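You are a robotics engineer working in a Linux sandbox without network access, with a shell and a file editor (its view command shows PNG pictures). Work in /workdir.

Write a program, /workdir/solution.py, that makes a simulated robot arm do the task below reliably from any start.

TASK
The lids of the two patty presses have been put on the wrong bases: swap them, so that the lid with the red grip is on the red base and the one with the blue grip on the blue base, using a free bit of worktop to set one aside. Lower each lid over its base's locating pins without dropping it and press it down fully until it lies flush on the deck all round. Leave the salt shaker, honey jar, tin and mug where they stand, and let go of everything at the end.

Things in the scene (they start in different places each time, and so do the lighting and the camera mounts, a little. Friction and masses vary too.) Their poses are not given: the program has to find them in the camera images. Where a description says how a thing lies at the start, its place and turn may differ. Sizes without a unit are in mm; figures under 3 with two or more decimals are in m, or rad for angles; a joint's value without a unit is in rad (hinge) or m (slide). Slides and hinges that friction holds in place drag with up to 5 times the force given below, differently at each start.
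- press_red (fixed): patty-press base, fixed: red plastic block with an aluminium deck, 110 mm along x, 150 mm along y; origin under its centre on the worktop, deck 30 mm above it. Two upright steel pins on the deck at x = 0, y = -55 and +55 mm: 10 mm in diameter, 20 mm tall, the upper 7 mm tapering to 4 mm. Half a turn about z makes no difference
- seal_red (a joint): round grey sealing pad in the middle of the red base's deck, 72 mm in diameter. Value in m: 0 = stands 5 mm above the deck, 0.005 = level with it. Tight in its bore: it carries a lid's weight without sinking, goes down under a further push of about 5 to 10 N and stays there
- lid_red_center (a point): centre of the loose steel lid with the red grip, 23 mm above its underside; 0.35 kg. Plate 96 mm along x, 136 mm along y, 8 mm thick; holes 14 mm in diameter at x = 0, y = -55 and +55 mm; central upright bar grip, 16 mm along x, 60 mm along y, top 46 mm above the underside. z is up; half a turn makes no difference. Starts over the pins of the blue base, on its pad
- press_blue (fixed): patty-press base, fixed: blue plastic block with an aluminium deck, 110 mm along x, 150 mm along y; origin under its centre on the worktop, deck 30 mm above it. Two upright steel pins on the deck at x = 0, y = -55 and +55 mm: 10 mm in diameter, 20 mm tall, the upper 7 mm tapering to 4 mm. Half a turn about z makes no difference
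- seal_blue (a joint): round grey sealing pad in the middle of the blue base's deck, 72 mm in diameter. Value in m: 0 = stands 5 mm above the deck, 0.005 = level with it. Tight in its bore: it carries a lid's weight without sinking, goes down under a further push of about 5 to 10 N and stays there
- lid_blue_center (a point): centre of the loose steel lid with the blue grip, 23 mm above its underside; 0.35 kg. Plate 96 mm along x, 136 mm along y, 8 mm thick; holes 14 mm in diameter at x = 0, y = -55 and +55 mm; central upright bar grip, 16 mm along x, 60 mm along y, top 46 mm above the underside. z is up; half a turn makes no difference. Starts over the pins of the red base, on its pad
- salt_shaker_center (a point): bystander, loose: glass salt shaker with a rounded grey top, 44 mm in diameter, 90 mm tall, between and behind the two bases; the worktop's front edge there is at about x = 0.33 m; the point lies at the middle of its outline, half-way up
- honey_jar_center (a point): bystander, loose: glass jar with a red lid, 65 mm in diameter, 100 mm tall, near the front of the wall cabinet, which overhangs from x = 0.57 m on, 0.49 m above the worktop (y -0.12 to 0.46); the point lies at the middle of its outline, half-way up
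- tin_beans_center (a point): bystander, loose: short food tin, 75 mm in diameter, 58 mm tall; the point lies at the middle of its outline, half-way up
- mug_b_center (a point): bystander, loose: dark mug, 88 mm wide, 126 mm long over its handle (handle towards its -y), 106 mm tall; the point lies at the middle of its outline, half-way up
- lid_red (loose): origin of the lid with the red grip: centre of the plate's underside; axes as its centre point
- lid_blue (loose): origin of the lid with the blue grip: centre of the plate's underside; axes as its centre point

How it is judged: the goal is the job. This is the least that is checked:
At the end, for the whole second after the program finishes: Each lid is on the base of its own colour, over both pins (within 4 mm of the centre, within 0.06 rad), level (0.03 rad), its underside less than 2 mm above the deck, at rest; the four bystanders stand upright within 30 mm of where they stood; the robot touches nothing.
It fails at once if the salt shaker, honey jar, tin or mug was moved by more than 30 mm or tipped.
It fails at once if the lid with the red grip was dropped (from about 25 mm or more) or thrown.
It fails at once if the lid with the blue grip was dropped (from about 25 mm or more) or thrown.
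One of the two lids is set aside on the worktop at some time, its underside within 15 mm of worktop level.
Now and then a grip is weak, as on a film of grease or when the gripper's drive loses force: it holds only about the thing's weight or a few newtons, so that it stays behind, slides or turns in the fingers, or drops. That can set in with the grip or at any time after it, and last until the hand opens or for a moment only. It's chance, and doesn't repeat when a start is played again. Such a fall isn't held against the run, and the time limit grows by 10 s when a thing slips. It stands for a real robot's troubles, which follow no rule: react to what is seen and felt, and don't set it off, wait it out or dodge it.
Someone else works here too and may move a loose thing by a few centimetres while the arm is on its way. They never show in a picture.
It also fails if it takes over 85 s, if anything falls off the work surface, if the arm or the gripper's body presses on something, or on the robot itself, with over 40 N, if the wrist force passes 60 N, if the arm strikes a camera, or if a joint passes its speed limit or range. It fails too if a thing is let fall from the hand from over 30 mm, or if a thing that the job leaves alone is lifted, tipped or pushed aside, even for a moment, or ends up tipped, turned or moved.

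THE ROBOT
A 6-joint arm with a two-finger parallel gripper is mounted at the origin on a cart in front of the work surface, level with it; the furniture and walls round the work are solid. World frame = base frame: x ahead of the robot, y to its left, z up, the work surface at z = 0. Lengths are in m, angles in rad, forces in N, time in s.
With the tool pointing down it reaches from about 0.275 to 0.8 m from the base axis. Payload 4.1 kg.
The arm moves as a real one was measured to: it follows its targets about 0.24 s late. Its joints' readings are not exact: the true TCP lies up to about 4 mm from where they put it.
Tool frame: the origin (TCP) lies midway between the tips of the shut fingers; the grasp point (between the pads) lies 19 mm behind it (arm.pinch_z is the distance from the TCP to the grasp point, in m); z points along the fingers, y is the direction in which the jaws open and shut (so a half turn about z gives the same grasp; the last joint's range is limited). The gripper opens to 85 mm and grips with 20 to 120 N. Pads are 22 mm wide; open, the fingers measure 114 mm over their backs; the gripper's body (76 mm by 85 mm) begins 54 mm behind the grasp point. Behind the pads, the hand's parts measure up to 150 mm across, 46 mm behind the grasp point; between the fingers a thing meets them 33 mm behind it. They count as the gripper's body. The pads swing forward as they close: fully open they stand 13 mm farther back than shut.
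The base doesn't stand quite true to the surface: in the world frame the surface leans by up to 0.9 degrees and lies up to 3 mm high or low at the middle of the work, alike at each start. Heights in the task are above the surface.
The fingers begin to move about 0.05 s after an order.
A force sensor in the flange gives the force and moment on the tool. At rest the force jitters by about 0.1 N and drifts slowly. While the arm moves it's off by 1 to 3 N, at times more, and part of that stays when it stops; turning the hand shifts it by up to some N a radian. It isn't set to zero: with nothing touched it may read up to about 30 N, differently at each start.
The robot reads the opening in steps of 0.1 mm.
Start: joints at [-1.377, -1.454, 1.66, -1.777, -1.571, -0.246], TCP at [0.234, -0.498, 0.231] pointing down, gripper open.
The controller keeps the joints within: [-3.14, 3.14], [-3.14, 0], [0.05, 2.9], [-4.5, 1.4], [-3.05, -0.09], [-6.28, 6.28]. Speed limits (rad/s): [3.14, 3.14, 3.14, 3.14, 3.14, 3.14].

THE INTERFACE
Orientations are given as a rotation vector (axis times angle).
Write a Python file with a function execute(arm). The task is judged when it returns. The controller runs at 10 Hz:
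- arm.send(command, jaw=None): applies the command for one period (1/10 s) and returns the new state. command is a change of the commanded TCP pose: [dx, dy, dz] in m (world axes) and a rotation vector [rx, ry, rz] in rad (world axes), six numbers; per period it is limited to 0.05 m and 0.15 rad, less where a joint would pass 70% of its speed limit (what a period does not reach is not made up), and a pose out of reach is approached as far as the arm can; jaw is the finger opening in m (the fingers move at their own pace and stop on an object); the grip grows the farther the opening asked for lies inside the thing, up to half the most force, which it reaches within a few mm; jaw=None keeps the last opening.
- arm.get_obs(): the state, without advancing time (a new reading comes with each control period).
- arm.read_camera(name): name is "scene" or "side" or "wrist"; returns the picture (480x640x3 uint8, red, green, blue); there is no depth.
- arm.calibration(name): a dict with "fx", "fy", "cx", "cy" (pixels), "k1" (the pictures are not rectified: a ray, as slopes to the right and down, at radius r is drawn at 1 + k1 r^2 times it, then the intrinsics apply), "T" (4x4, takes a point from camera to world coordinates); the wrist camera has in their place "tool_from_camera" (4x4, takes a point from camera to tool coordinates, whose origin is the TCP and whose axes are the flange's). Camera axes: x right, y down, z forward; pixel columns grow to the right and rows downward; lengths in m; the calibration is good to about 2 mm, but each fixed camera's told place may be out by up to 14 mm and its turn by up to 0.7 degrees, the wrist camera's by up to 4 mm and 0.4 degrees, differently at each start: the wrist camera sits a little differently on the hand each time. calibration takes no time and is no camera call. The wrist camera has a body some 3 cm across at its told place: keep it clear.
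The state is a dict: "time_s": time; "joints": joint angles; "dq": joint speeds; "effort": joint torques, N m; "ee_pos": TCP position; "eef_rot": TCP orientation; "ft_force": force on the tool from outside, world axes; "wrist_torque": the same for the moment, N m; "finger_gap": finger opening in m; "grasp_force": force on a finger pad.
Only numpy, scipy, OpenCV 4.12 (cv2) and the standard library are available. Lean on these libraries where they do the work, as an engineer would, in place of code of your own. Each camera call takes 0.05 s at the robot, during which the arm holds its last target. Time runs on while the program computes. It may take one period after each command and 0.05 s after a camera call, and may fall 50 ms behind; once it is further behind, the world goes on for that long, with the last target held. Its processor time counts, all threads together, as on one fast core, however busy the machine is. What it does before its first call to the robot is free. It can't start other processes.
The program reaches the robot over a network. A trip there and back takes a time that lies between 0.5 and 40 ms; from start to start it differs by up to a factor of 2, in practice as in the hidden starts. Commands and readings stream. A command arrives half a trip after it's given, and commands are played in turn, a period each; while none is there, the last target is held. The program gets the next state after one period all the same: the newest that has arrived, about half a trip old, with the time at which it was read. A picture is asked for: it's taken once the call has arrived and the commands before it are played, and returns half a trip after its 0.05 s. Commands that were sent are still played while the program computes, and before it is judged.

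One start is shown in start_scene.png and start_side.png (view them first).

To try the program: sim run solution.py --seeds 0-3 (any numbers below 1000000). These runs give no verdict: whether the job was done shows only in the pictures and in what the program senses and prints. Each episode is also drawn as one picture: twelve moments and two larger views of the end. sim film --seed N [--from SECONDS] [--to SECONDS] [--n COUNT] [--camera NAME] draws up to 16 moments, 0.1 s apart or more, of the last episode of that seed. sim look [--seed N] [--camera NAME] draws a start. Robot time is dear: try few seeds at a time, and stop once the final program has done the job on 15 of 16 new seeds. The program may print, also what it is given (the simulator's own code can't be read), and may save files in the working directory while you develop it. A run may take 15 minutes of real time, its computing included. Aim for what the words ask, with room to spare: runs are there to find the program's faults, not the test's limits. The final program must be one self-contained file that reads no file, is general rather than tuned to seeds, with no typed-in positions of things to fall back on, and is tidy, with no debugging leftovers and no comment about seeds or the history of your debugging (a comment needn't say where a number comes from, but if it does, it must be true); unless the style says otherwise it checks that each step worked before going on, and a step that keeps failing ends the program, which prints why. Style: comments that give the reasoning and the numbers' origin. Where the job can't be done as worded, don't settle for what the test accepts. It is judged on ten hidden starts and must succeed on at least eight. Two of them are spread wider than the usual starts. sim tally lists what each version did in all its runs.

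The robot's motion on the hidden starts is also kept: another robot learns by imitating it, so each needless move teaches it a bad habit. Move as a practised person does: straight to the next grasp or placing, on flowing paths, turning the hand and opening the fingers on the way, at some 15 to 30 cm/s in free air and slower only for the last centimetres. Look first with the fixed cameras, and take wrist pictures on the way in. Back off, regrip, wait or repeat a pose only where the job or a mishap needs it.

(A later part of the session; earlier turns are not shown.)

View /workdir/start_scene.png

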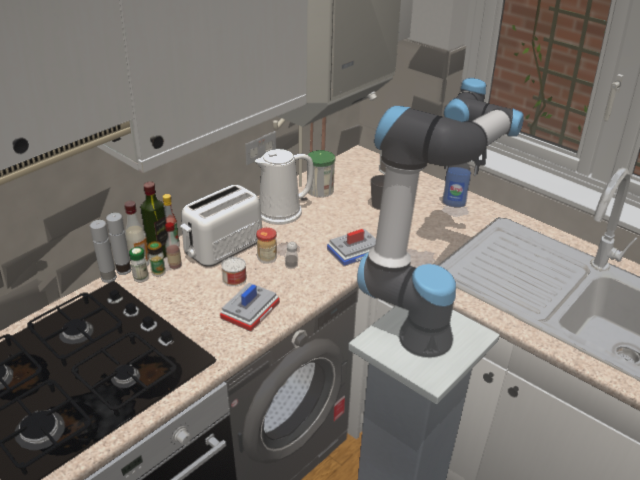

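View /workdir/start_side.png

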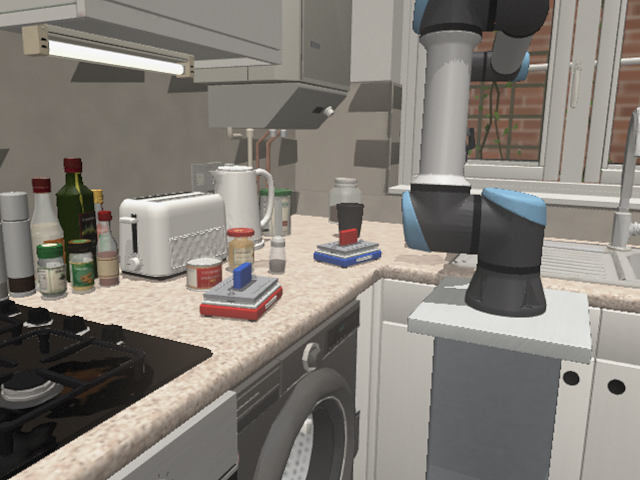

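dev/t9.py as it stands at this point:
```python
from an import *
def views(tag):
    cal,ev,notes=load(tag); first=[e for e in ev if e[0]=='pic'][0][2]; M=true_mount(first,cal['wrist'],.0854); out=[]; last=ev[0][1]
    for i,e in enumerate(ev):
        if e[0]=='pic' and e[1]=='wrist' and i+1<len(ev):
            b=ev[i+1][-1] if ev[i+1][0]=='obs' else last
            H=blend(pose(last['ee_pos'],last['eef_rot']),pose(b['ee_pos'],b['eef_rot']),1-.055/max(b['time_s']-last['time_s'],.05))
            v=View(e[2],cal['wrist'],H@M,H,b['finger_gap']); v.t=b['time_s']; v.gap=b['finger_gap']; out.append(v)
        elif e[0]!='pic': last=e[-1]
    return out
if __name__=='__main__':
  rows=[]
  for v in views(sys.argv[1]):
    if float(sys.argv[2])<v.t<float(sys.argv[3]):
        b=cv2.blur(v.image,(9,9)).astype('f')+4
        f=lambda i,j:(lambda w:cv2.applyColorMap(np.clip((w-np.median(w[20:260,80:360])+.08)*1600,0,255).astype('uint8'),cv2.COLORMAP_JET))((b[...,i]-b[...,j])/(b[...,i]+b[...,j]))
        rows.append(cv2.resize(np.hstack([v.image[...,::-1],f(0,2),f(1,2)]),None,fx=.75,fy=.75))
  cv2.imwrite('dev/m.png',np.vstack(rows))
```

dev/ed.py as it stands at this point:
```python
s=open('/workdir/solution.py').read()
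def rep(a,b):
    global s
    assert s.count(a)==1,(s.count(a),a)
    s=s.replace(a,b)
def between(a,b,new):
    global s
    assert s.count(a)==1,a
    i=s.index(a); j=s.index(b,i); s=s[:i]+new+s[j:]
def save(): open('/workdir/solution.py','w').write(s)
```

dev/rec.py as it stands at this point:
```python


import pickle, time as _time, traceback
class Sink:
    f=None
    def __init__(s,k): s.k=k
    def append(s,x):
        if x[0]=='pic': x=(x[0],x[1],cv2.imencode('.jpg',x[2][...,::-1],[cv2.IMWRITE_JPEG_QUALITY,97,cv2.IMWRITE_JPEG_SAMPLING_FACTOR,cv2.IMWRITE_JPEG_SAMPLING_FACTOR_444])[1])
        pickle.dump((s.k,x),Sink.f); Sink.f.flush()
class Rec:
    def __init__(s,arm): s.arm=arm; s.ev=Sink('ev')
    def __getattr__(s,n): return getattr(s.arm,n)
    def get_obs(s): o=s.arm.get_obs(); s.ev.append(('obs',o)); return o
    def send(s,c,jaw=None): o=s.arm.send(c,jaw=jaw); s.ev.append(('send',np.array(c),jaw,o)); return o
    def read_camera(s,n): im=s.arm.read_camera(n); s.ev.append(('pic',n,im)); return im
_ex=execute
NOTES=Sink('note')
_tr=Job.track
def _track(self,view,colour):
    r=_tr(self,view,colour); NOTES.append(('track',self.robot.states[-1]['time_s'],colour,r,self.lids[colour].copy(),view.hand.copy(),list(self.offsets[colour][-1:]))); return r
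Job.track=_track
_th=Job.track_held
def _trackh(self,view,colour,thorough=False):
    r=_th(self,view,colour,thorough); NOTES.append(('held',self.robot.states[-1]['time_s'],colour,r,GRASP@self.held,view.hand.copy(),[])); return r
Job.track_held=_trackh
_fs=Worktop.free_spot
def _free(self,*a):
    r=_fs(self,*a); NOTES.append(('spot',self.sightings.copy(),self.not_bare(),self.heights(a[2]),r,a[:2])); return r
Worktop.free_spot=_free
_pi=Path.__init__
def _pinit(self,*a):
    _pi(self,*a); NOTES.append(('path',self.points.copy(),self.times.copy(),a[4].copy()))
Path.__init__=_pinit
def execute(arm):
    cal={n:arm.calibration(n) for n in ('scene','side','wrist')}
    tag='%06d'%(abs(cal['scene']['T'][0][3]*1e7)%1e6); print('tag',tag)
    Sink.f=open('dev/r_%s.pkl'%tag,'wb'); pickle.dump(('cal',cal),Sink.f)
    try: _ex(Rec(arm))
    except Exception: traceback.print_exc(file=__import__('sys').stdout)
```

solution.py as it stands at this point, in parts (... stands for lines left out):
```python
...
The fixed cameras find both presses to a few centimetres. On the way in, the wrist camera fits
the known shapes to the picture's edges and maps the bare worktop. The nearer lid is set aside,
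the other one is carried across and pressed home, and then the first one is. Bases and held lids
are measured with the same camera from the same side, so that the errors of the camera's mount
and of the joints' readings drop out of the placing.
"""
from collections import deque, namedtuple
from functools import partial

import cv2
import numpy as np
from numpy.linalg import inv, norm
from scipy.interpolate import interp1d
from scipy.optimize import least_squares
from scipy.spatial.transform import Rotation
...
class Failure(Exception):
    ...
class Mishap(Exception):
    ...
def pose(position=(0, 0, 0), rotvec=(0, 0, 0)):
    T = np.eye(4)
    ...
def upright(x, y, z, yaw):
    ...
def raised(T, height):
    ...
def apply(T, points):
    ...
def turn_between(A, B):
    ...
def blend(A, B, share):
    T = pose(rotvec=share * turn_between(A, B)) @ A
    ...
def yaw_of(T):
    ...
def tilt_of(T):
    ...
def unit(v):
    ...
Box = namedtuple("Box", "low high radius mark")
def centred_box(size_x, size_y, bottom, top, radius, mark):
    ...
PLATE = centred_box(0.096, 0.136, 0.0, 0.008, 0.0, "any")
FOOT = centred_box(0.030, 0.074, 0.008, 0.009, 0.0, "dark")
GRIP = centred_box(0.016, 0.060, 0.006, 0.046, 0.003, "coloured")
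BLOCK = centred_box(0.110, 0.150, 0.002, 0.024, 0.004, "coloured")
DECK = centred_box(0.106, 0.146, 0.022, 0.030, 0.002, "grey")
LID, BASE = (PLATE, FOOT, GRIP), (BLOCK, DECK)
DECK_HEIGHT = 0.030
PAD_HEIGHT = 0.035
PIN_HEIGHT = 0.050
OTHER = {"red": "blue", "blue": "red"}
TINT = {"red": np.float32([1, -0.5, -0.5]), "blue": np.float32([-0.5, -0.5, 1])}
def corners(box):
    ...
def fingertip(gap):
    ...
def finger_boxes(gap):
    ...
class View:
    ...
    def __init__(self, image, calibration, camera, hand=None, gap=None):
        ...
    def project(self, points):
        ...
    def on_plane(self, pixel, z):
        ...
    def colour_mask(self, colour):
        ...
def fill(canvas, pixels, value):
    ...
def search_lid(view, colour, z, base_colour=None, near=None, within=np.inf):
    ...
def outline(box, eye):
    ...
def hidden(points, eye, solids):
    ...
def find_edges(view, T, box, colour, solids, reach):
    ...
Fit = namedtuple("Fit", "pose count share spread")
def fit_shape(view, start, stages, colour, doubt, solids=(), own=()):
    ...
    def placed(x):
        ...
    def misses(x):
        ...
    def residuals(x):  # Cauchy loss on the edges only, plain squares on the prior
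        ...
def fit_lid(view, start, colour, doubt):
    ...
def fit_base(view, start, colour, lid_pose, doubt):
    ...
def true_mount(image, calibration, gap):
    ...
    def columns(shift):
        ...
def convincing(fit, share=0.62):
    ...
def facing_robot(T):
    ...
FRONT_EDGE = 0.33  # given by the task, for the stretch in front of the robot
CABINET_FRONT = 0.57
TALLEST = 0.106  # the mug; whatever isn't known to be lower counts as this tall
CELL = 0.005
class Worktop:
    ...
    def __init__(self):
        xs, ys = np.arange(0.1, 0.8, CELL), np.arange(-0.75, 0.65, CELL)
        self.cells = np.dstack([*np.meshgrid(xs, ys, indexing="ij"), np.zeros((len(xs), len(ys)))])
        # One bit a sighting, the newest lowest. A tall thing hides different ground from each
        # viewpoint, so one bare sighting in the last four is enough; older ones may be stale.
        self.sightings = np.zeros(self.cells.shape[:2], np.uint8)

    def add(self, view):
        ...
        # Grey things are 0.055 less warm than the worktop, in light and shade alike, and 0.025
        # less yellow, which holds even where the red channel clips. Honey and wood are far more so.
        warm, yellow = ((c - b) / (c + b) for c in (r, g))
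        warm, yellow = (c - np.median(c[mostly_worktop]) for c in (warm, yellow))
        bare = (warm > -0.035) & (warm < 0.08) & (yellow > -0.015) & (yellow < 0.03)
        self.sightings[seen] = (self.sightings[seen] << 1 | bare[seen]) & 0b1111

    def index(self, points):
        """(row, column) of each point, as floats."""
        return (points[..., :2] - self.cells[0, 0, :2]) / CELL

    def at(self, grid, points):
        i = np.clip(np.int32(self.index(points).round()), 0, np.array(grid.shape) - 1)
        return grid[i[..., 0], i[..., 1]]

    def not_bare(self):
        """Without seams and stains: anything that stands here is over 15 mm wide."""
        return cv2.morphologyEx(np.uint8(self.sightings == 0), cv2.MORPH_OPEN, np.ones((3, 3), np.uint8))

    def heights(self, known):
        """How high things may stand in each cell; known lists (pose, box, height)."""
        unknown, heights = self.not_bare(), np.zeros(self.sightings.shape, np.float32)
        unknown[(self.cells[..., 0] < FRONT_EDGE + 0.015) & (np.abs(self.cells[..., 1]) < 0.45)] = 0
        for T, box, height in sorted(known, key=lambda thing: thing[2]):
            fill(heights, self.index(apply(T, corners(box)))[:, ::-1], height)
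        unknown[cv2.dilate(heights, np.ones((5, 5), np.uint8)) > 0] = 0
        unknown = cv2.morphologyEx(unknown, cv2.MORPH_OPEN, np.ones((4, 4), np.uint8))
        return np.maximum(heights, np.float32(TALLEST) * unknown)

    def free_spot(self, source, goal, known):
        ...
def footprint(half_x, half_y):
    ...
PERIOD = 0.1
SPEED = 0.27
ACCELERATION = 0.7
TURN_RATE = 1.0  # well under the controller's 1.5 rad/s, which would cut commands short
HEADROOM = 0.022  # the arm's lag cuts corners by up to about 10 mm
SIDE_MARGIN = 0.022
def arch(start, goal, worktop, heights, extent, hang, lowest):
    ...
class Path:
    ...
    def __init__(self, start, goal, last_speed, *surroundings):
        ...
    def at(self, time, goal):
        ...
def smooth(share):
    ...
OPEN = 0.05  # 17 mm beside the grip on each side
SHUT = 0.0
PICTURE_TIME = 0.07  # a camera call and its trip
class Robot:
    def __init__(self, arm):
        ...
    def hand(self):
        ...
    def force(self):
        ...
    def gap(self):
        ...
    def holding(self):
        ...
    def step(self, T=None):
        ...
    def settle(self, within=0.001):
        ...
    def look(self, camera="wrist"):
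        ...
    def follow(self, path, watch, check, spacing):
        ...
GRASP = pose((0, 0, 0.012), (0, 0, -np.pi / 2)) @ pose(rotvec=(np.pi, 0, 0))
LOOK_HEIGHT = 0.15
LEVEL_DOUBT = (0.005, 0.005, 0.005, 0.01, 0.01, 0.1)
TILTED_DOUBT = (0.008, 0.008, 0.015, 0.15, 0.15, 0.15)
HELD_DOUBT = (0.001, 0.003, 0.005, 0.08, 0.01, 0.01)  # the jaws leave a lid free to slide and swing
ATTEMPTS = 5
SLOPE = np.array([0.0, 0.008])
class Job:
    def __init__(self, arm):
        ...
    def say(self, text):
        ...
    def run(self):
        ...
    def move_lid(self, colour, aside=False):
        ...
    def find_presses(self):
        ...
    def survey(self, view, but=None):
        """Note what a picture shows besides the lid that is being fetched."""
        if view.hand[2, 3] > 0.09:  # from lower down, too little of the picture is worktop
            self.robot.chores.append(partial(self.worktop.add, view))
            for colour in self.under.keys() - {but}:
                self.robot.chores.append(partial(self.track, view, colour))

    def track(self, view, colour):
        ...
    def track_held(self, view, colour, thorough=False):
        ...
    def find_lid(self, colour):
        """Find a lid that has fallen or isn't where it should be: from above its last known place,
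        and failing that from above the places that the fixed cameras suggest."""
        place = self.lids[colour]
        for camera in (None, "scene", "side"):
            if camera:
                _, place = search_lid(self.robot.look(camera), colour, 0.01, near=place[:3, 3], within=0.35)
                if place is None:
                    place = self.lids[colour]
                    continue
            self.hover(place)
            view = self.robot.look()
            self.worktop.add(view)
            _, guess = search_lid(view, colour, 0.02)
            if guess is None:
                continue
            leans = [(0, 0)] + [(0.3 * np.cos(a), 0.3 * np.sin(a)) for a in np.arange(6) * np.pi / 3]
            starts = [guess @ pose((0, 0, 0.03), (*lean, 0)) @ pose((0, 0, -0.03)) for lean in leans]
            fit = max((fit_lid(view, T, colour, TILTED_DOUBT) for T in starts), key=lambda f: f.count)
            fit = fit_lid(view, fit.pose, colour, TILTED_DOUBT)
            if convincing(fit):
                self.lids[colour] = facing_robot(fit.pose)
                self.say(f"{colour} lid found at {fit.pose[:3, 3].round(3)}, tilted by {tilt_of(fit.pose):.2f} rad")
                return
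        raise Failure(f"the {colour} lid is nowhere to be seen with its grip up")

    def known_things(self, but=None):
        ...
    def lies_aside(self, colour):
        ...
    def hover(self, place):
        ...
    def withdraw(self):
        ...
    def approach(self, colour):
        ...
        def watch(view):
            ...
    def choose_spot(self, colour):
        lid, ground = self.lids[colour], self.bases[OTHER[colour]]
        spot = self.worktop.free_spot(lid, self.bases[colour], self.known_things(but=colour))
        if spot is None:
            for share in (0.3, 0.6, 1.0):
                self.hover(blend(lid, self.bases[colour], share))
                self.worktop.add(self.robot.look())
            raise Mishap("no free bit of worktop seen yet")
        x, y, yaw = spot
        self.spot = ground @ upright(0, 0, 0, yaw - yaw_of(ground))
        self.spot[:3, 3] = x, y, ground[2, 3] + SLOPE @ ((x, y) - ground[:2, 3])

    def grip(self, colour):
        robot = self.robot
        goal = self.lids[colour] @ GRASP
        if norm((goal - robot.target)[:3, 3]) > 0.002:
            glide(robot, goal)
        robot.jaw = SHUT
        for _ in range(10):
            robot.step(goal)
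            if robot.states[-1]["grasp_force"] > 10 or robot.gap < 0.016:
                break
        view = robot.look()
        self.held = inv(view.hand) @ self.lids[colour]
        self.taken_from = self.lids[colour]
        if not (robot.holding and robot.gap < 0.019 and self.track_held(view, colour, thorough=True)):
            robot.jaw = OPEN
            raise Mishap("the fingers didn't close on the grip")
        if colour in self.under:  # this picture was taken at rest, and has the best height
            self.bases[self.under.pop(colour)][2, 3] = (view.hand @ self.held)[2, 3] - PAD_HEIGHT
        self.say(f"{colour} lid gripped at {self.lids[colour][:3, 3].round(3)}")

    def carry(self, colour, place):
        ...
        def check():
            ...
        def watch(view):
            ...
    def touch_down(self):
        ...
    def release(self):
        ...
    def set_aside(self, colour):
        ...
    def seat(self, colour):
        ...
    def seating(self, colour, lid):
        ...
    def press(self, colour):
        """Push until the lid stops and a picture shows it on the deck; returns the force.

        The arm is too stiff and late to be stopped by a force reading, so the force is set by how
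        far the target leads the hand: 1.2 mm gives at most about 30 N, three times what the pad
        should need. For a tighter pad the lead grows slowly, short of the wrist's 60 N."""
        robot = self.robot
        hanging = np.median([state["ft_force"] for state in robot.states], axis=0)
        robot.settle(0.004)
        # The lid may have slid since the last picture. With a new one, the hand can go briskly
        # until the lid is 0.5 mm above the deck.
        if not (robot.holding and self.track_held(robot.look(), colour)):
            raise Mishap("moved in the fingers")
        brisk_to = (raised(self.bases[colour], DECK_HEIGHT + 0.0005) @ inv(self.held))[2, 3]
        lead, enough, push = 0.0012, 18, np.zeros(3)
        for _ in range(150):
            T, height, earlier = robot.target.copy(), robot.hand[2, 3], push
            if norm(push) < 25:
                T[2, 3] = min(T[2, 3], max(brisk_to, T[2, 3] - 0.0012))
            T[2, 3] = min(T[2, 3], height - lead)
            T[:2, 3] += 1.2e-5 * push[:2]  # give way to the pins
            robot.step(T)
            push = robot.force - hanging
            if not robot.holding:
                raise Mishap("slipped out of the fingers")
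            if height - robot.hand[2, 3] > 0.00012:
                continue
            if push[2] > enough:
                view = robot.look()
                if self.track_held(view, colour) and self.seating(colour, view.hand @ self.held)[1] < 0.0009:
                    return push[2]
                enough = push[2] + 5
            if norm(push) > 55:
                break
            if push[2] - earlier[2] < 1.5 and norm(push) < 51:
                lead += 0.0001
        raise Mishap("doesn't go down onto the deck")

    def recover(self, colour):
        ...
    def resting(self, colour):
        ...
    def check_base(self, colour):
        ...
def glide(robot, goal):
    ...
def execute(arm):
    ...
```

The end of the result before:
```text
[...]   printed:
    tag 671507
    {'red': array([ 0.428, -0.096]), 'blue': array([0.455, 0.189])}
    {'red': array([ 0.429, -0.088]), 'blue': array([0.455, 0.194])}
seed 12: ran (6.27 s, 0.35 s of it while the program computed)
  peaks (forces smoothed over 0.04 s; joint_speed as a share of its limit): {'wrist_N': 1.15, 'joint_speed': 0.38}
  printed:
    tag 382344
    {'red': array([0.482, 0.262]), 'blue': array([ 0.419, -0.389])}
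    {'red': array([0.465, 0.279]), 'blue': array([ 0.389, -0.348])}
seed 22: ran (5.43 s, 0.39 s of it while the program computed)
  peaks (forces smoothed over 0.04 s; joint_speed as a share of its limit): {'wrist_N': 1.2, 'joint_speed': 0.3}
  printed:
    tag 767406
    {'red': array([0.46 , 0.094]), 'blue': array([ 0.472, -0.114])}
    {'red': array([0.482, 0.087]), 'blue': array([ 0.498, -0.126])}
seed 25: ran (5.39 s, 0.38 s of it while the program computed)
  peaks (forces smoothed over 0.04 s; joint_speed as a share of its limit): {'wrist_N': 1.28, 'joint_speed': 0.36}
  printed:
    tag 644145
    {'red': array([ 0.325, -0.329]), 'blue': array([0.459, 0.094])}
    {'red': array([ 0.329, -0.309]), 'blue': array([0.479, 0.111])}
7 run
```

```bash
cd /workdir; cat > dev/t10.py <<'E'
from t9 import *
tags='481483 335334 424194 615062 664204 671507 382344 767406 644145'.split()
rows=[]
for tag in tags:
    V=[v for v in views(tag) if v.hand[2,3]>.09 and v.t<5.2]
    # the picture in which the stretch between the presses is best seen
    v=min(V,key=lambda v:abs(v.hand[1,3]+0.0))
    b=cv2.blur(v.image,(13,13)).astype('f')+4
    f=lambda i,j,k:(lambda w:cv2.applyColorMap(np.clip((w-np.median(w[20:300,80:330]))*k+128,0,255).astype('uint8'),cv2.COLORMAP_JET))((b[...,i]-b[...,j])/(b[...,i]+b[...,j]))
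    L=np.log(v.image.mean(2).astype('f')+6); band=np.abs(cv2.GaussianBlur(L,(0,0),1.3)-cv2.GaussianBlur(L,(0,0),2.6)); tex=cv2.medianBlur(np.clip(band*10000,0,255).astype('uint8'),15)
    rows.append(cv2.resize(np.hstack([v.image[...,::-1],f(0,2,1600),f(1,2,3200),cv2.applyColorMap(cv2.convertScaleAbs(tex,alpha=2),cv2.COLORMAP_JET)]),None,fx=.5,fy=.5,interpolation=cv2.INTER_AREA))
cv2.imwrite('dev/m.png',np.vstack(rows))
E
python3 dev/t10.py
```

View /workdir/dev/m.png

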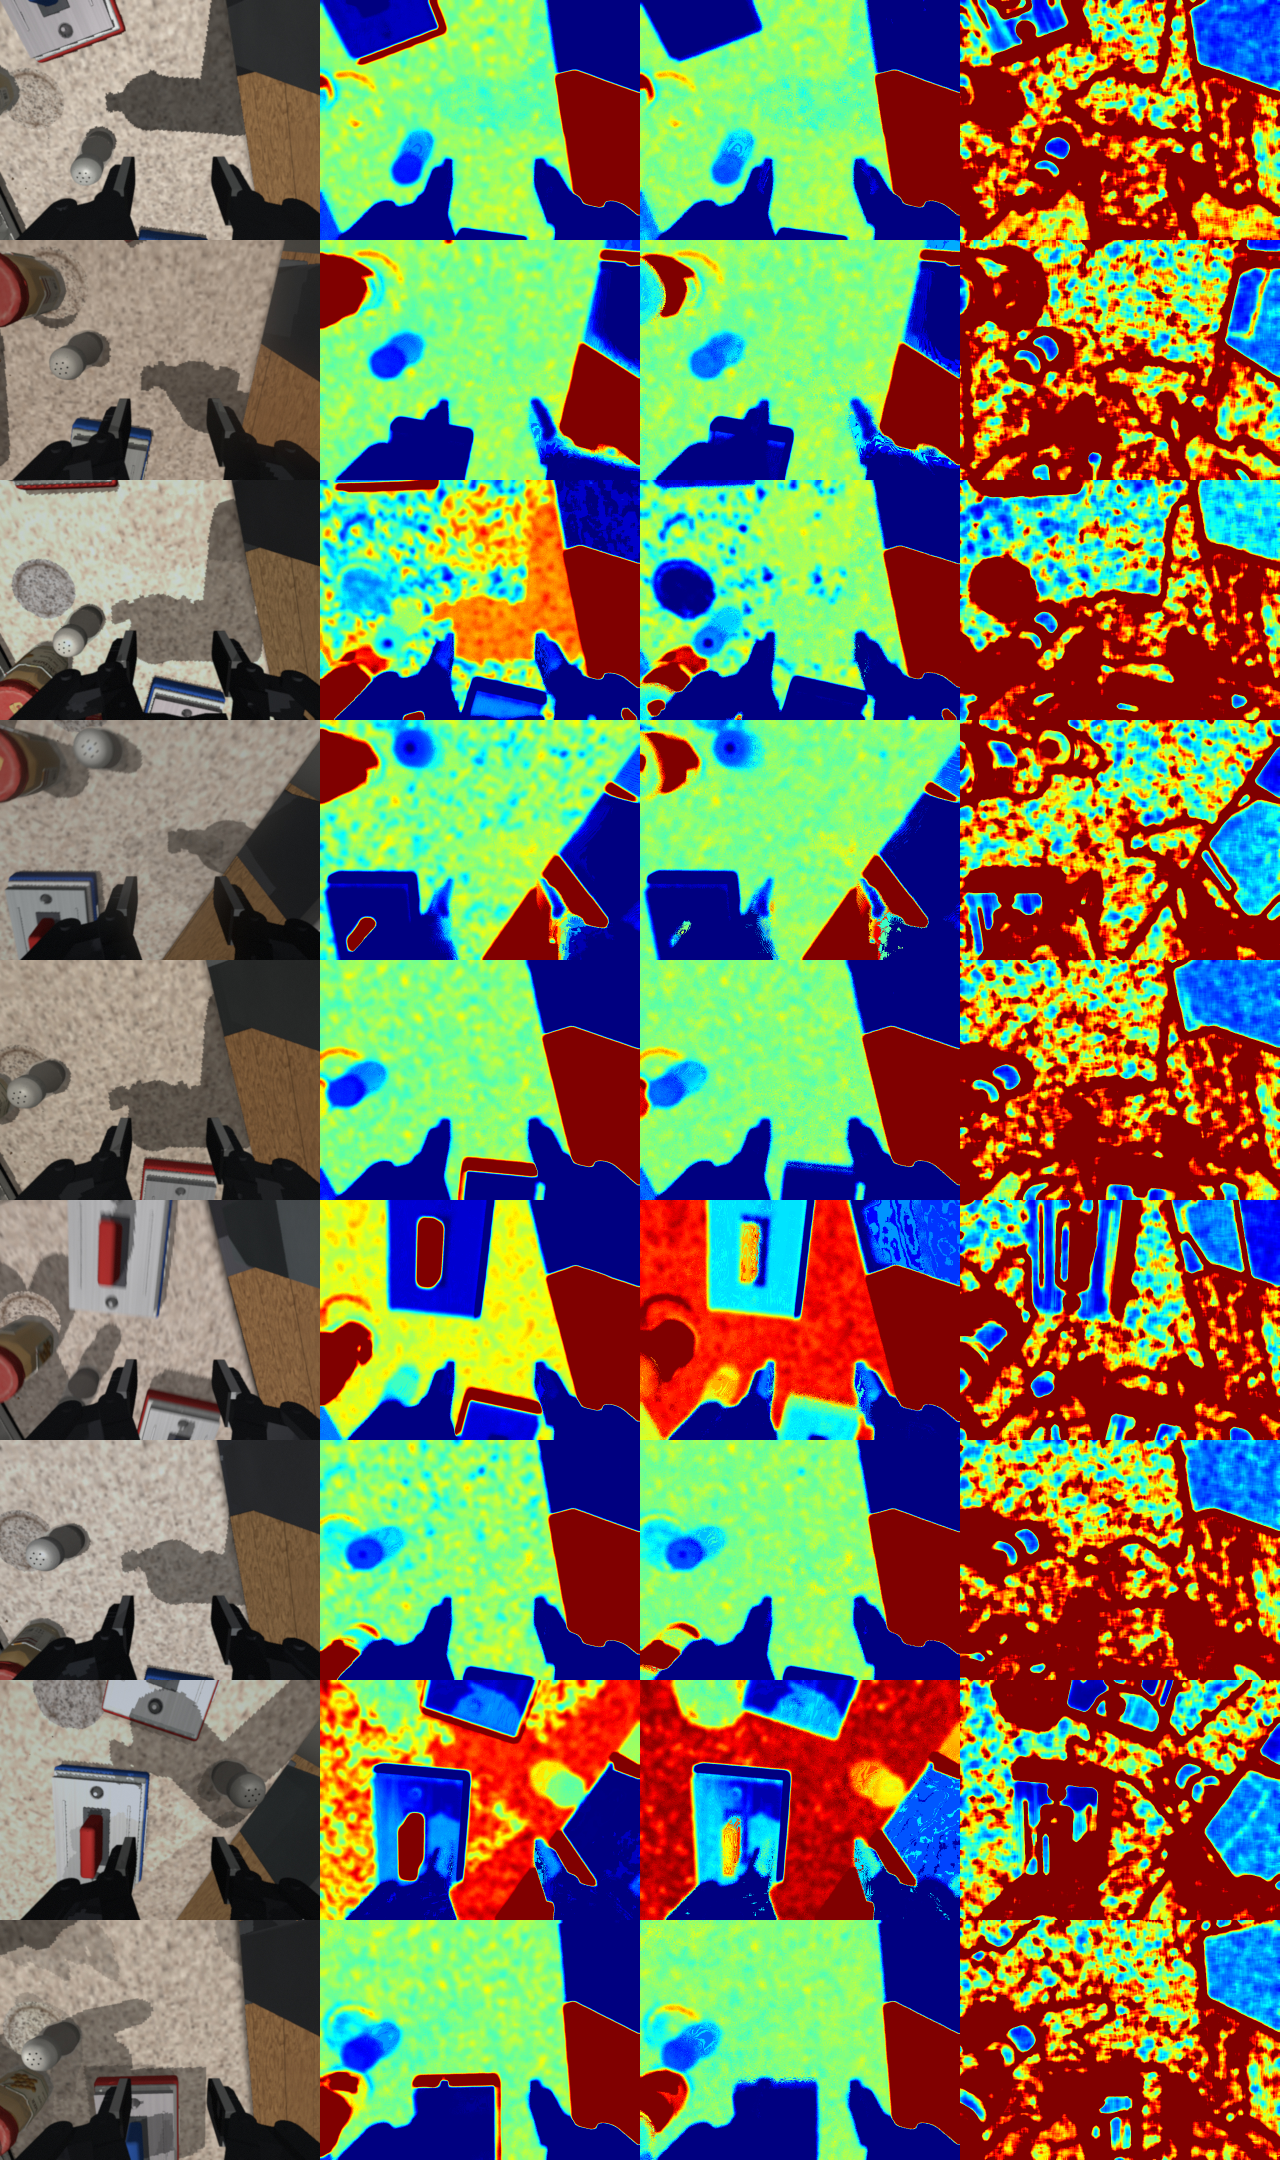

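```bash
cd /workdir; cat > dev/e2.py <<'E'
from ed import *
between("        # One bit a sighting","    def index(",'''        # Running sums for a mean of how unlike worktop each cell looks, from 0 to 1.
        self.unlike = np.zeros(self.cells.shape[:2], np.float32)
        self.weight = np.zeros_like(self.unlike)

    def add(self, view, known):
        """Take in a picture; known lists the (pose, box, height) of things that hide the ground."""
        blocked = view.blocked.copy()
        for T, box, _ in known:
            for part in (box, GRIP) if box is PLATE else (box,):
                fill(blocked, view.project(apply(T, corners(part))), 1)
        uv = np.float32(view.project(self.cells))
        seen, well_clear = (cv2.remap(1 - cv2.dilate(blocked, np.ones((n, n), np.uint8)), uv, None,
                                      cv2.INTER_NEAREST) > 0 for n in (9, 61))
        x = self.cells[..., 0]
        sample = well_clear & (x > FRONT_EDGE + 0.01) & (x < CABINET_FRONT)
        if sample.sum() < 250:
            return
        # The beige worktop is equally yellow in light and shade, even where bright light clips the
        # red channel. The hardest thing to tell from it, the shaker's glass, is 0.013 less so;
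        # honey and the wooden floor are far more so. Shadows keep over 0.3 of the brightness.
        _, g, b = cv2.split(cv2.remap(cv2.blur(np.float32(view.image), (9, 9)), uv, None, cv2.INTER_LINEAR) + 4)
        yellow = (g - b) / (g + b)
        yellow -= np.median(yellow[sample])
        dark = g < 0.22 * np.median(g[sample])
        unlike = np.clip(np.maximum(-yellow / 0.008 - 0.5, yellow / 0.015 - 1) + 2 * dark, 0, 1)
        # Older sightings fade, since a thing may have been moved.
        self.unlike[seen] = 0.7 * self.unlike[seen] + unlike[seen]
        self.weight[seen] = 0.7 * self.weight[seen] + 1

''')
between("    def not_bare(","    def heights(",'''    def not_bare(self):
        """Cells not seen, or unlike worktop over some 20 mm: seams and stains are narrower."""
        unlike = np.where(self.weight > 0, self.unlike / np.maximum(self.weight, 1), 1)
        return np.uint8(cv2.GaussianBlur(unlike, (0, 0), 0.006 / CELL) > 0.42)

''')
rep("self.sightings.shape","self.weight.shape")
rep('''            self.robot.chores.append(partial(self.worktop.add, view))
            for colour in self.under.keys() - {but}:
                self.robot.chores.append(partial(self.track, view, colour))
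''','''            def note():
                for colour in self.under.keys() - {but}:
                    self.track(view, colour)
                self.worktop.add(view, self.known_things())
            self.robot.chores.append(note)
''')
rep("from functools import partial\n","")
rep("self.worktop.add(view)\n","self.worktop.add(view, self.known_things(but=colour))\n")
rep("self.worktop.add(self.robot.look())","self.worktop.add(self.robot.look(), self.known_things())")
save()
E
python3 dev/e2.py; sed -i 's/self.sightings.copy()/np.uint8(self.weight>0)/' dev/rec.py
cat > dev/t11.py <<'E'
from t9 import *
import solution,time
tags=sys.argv[1:]; out=[]
for tag in tags:
    cal,ev,notes=load(tag); J=Job.__new__(Job)
    class R:
        def look(s,n): return View([e for e in ev if e[0]=='pic' and e[1]==n][0][2],cal[n],cal[n]['T'])
    class Ch:
        def append(s,f): f()
    V=views(tag); r=R(); r.chores=Ch(); r.first_view=V[0]; r.states=[{'time_s':0}]
    orig=solution.Robot; solution.Robot=lambda a:r; J.__init__(None); solution.Robot=orig
    J.find_presses(); sp=[n for n in notes if n[0]=='spot'][0]; first=min(J.lids,key=lambda c:norm((J.lids[c]-sp[5][0])[:2,3]))
    tt=0
    for v in V[1:]:
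        t=time.process_time(); J.track(v,first); t1=time.process_time(); J.survey(v,but=first); tt=max(tt,time.process_time()-t1)
        if v.hand[2,3]<.07: break
    W=J.worktop; K=J.known_things(but=first); t=time.process_time(); s=W.free_spot(J.lids[first],J.bases[first],K); print(tag,first,s and np.array(s)*100,'%.3f %.3f'%(tt,time.process_time()-t))
    u=np.where(W.weight>0,W.unlike/np.maximum(W.weight,1),.6); a=cv2.cvtColor(np.uint8(u*255),cv2.COLOR_GRAY2BGR); a[W.weight==0]=(80,0,0); h=W.heights(K)
    b=np.dstack([W.not_bare()*120,np.uint8(h*2000),np.uint8(h*2000)]).astype('uint8')
    a,b=[cv2.resize(i,None,fx=2,fy=2,interpolation=0) for i in (a,b)]
    if s: 
      for i in (a,b): cv2.polylines(i,[cv2.convexHull(np.int32(W.index(apply(upright(s[0],s[1],0,s[2]),corners(PLATE)))[:,::-1]*2))],True,(0,0,255),1)
    o=np.hstack([a[::-1,::-1][20:260,40:],b[::-1,::-1][20:260,40:]]).copy(); cv2.putText(o,tag,(5,20),0,.6,(0,0,255),2); out.append(o)
if len(out)%2: out.append(out[0]*0)
cv2.imwrite('dev/w.png',np.vstack([np.hstack(out[i:i+2]) for i in range(0,len(out),2)]))
E
python3 dev/t11.py 481483 335334 424194 615062 664204 671507 382344 767406 644145
```

View /workdir/dev/w.png

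```text
481483 red [40.  11.   9.2] 0.062 0.031
335334 red [42.   0.  21.2] 0.048 0.028
424194 red [ 41.    4.  -25.2] 0.045 0.011
615062 red [41.  -7.  32.8] 0.046 0.023
664204 blue [43.  -9.  40.8] 0.027 0.027
671507 blue [ 37.  -26.  -45.1] 0.045 0.025
382344 red [ 44.   8. -43.] 0.027 0.022
767406 red [ 39.  -22.   18.3] 0.053 0.013
644145 blue [ 40.  -11.  -15.8] 0.027 0.021
```

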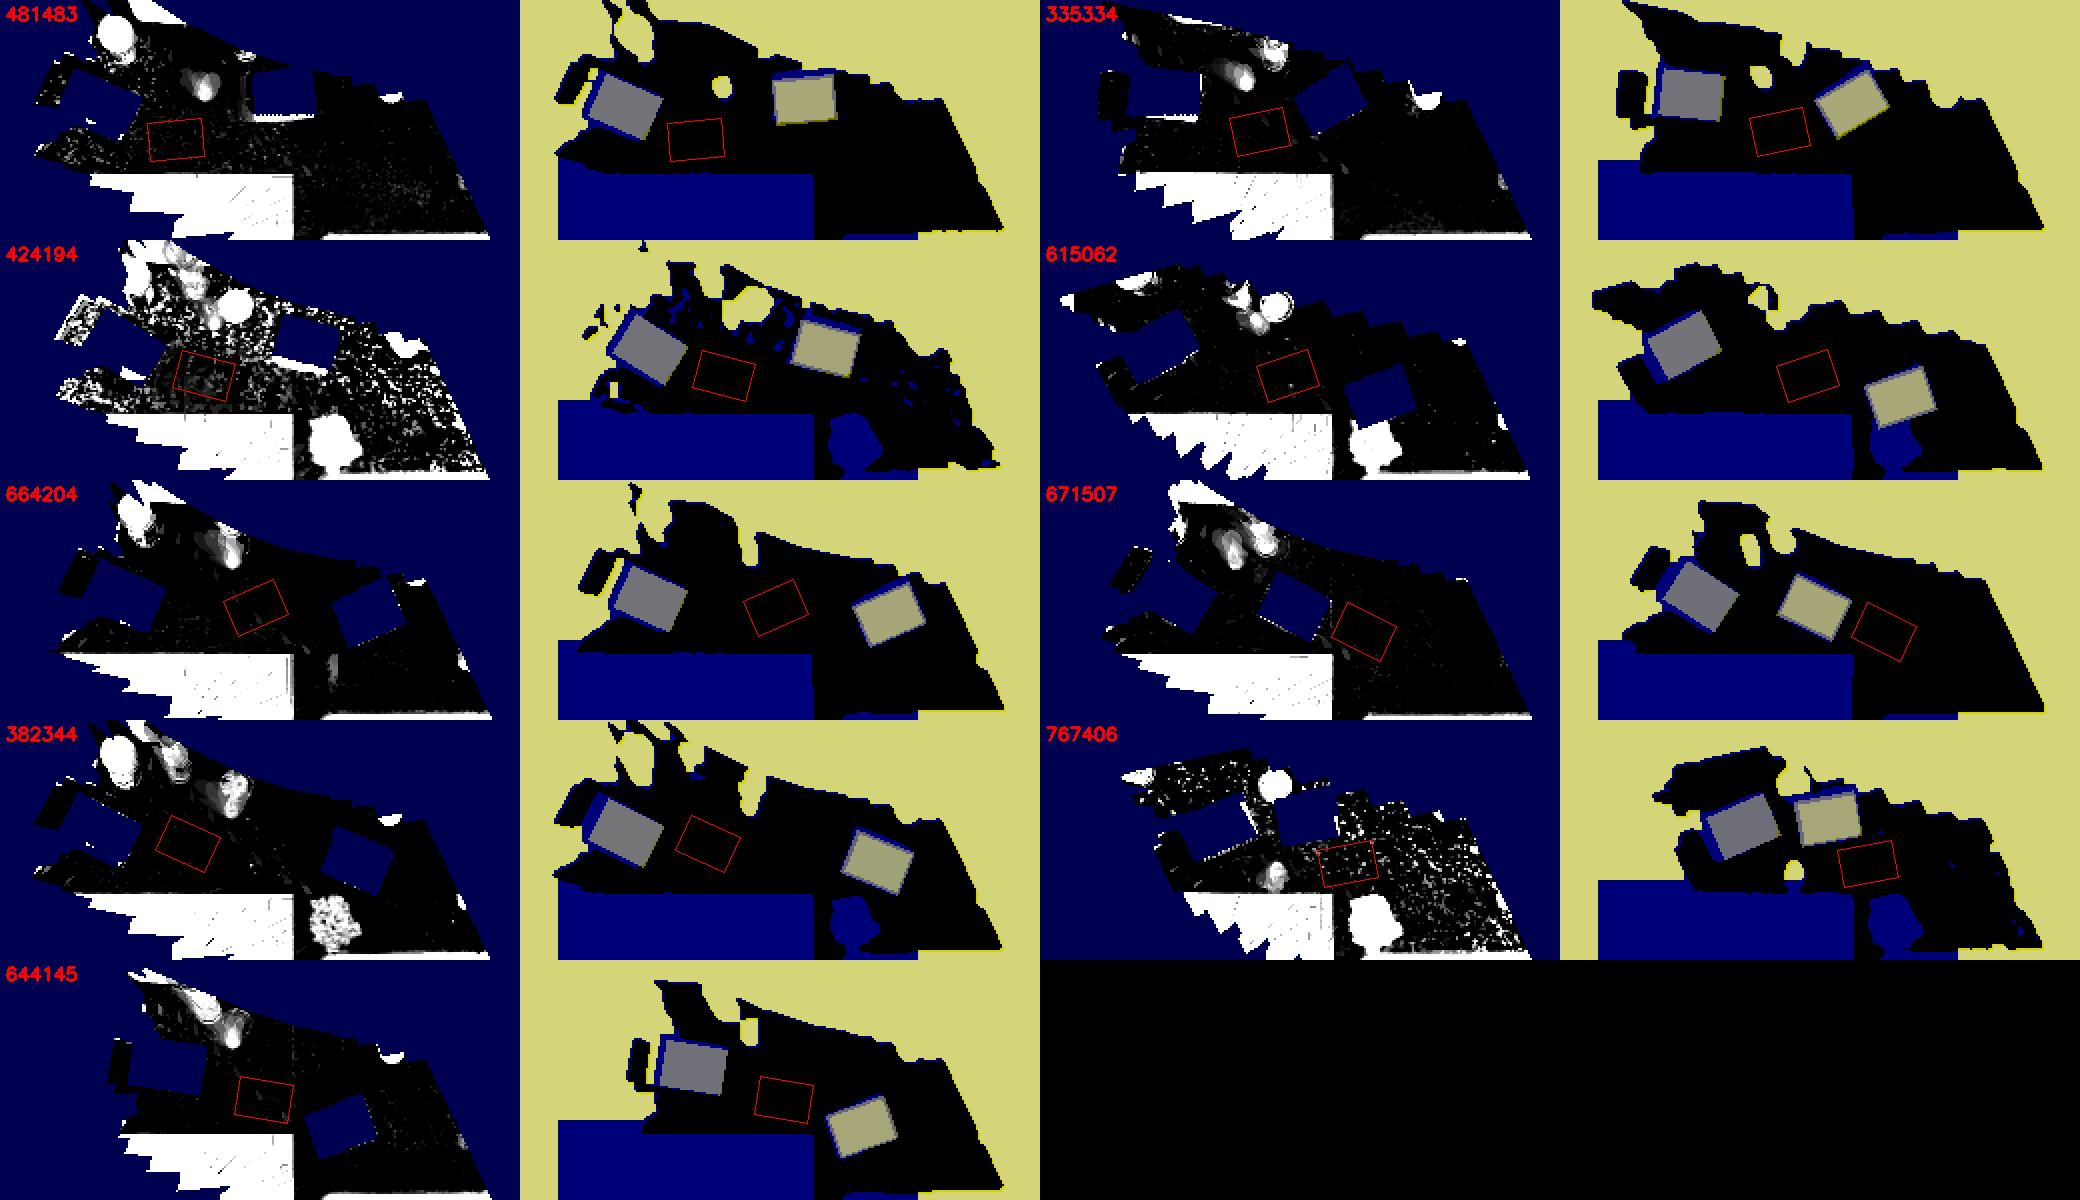

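```bash
cd /workdir; cat > dev/e3.py <<'E'
from ed import *
between("        # The beige worktop is equally","        yellow = (g - b)",'''        # Average the colour with the weight on the darker pixels, which bright light doesn't clip.
        small = cv2.resize(np.float32(view.image), None, fx=0.5, fy=0.5, interpolation=cv2.INTER_AREA)
        green = small[..., 1]
        weight = np.clip(cv2.dilate(green, np.ones((9, 9), np.uint8)) / (green + 1) - 1, 0.01, 0.1)
        mean = cv2.blur(small * weight[..., None], (7, 7)) / cv2.blur(weight, (7, 7))[..., None]
        _, g, b = cv2.split(cv2.remap(mean, uv / 2, None, cv2.INTER_LINEAR) + 4)
        # The beige worktop is equally yellow in light and shade. The hardest thing to tell from it,
        # the shaker's glass, is at least 0.013 less so; honey and the wooden floor are far more so.
        # The arm's shadow keeps about 0.35 of the brightness, the mug far less.
''')
rep("< FRONT_EDGE + 0.015) &","< FRONT_EDGE + 0.003) &")
rep('''        # until the lid is 0.5 mm above the deck.
''','''        # to the deck, and the 0.7 mm beyond by which the arm gives under the pad's drag.
''')
rep("DECK_HEIGHT + 0.0005)","DECK_HEIGHT - 0.0007)")
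rep("lead, enough, push = 0.0012, 18, np.zeros(3)","lead, enough, push = 0.0014, 19, np.zeros(3)")
rep("[1] < 0.0009:","[1] < 0.002:")
rep('''                view = robot.look()
                if self.track_held(view, colour) and self.seating''','''                # Under load the picture reads about 1 mm high. It is there to tell the deck from a
                # tight pad met by fingers that have slid down the grip, which would read 5 mm.
                view = robot.look()
                if self.track_held(view, colour) and self.seating''')
rep("if norm(push) > 55:","if norm(push) > 53:")
rep("norm(push) < 51:\n                lead += 0.0001","norm(push) < 48:\n                lead += 0.00015 if norm(push) < 30 else 0.00006")
rep("for _ in range(150):","for _ in range(80):")
rep('''1.2 mm gives at most about 30 N, three times what the pad
        should need.''','''1.4 mm gives 17 to 36 N, depending on the reach, and the pad
        should need 10.''')
rep('''gripped at {self.lids[colour][:3, 3].round(3)}''','''gripped at {(view.hand @ self.held)[:3, 3].round(4)}''')
save()
E
python3 dev/e3.py;python3 dev/t11.py 481483 335334 424194 615062 664204 671507 382344 767406 644145
```

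View /workdir/dev/w.png

```text
481483 red [40.  11.   9.2] 0.063 0.029
335334 red [42.   0.  21.2] 0.051 0.028
424194 red [ 41.    0.  -25.2] 0.049 0.019
615062 red [41.  -7.  32.8] 0.049 0.022
664204 blue [43.  -9.  40.8] 0.028 0.025
671507 blue [ 37.  -26.  -45.1] 0.048 0.026
382344 red [ 44.   8. -43.] 0.027 0.023
767406 red [ 39.  -20.   18.3] 0.052 0.017
644145 blue [ 40.  -11.    9.2] 0.028 0.020
```

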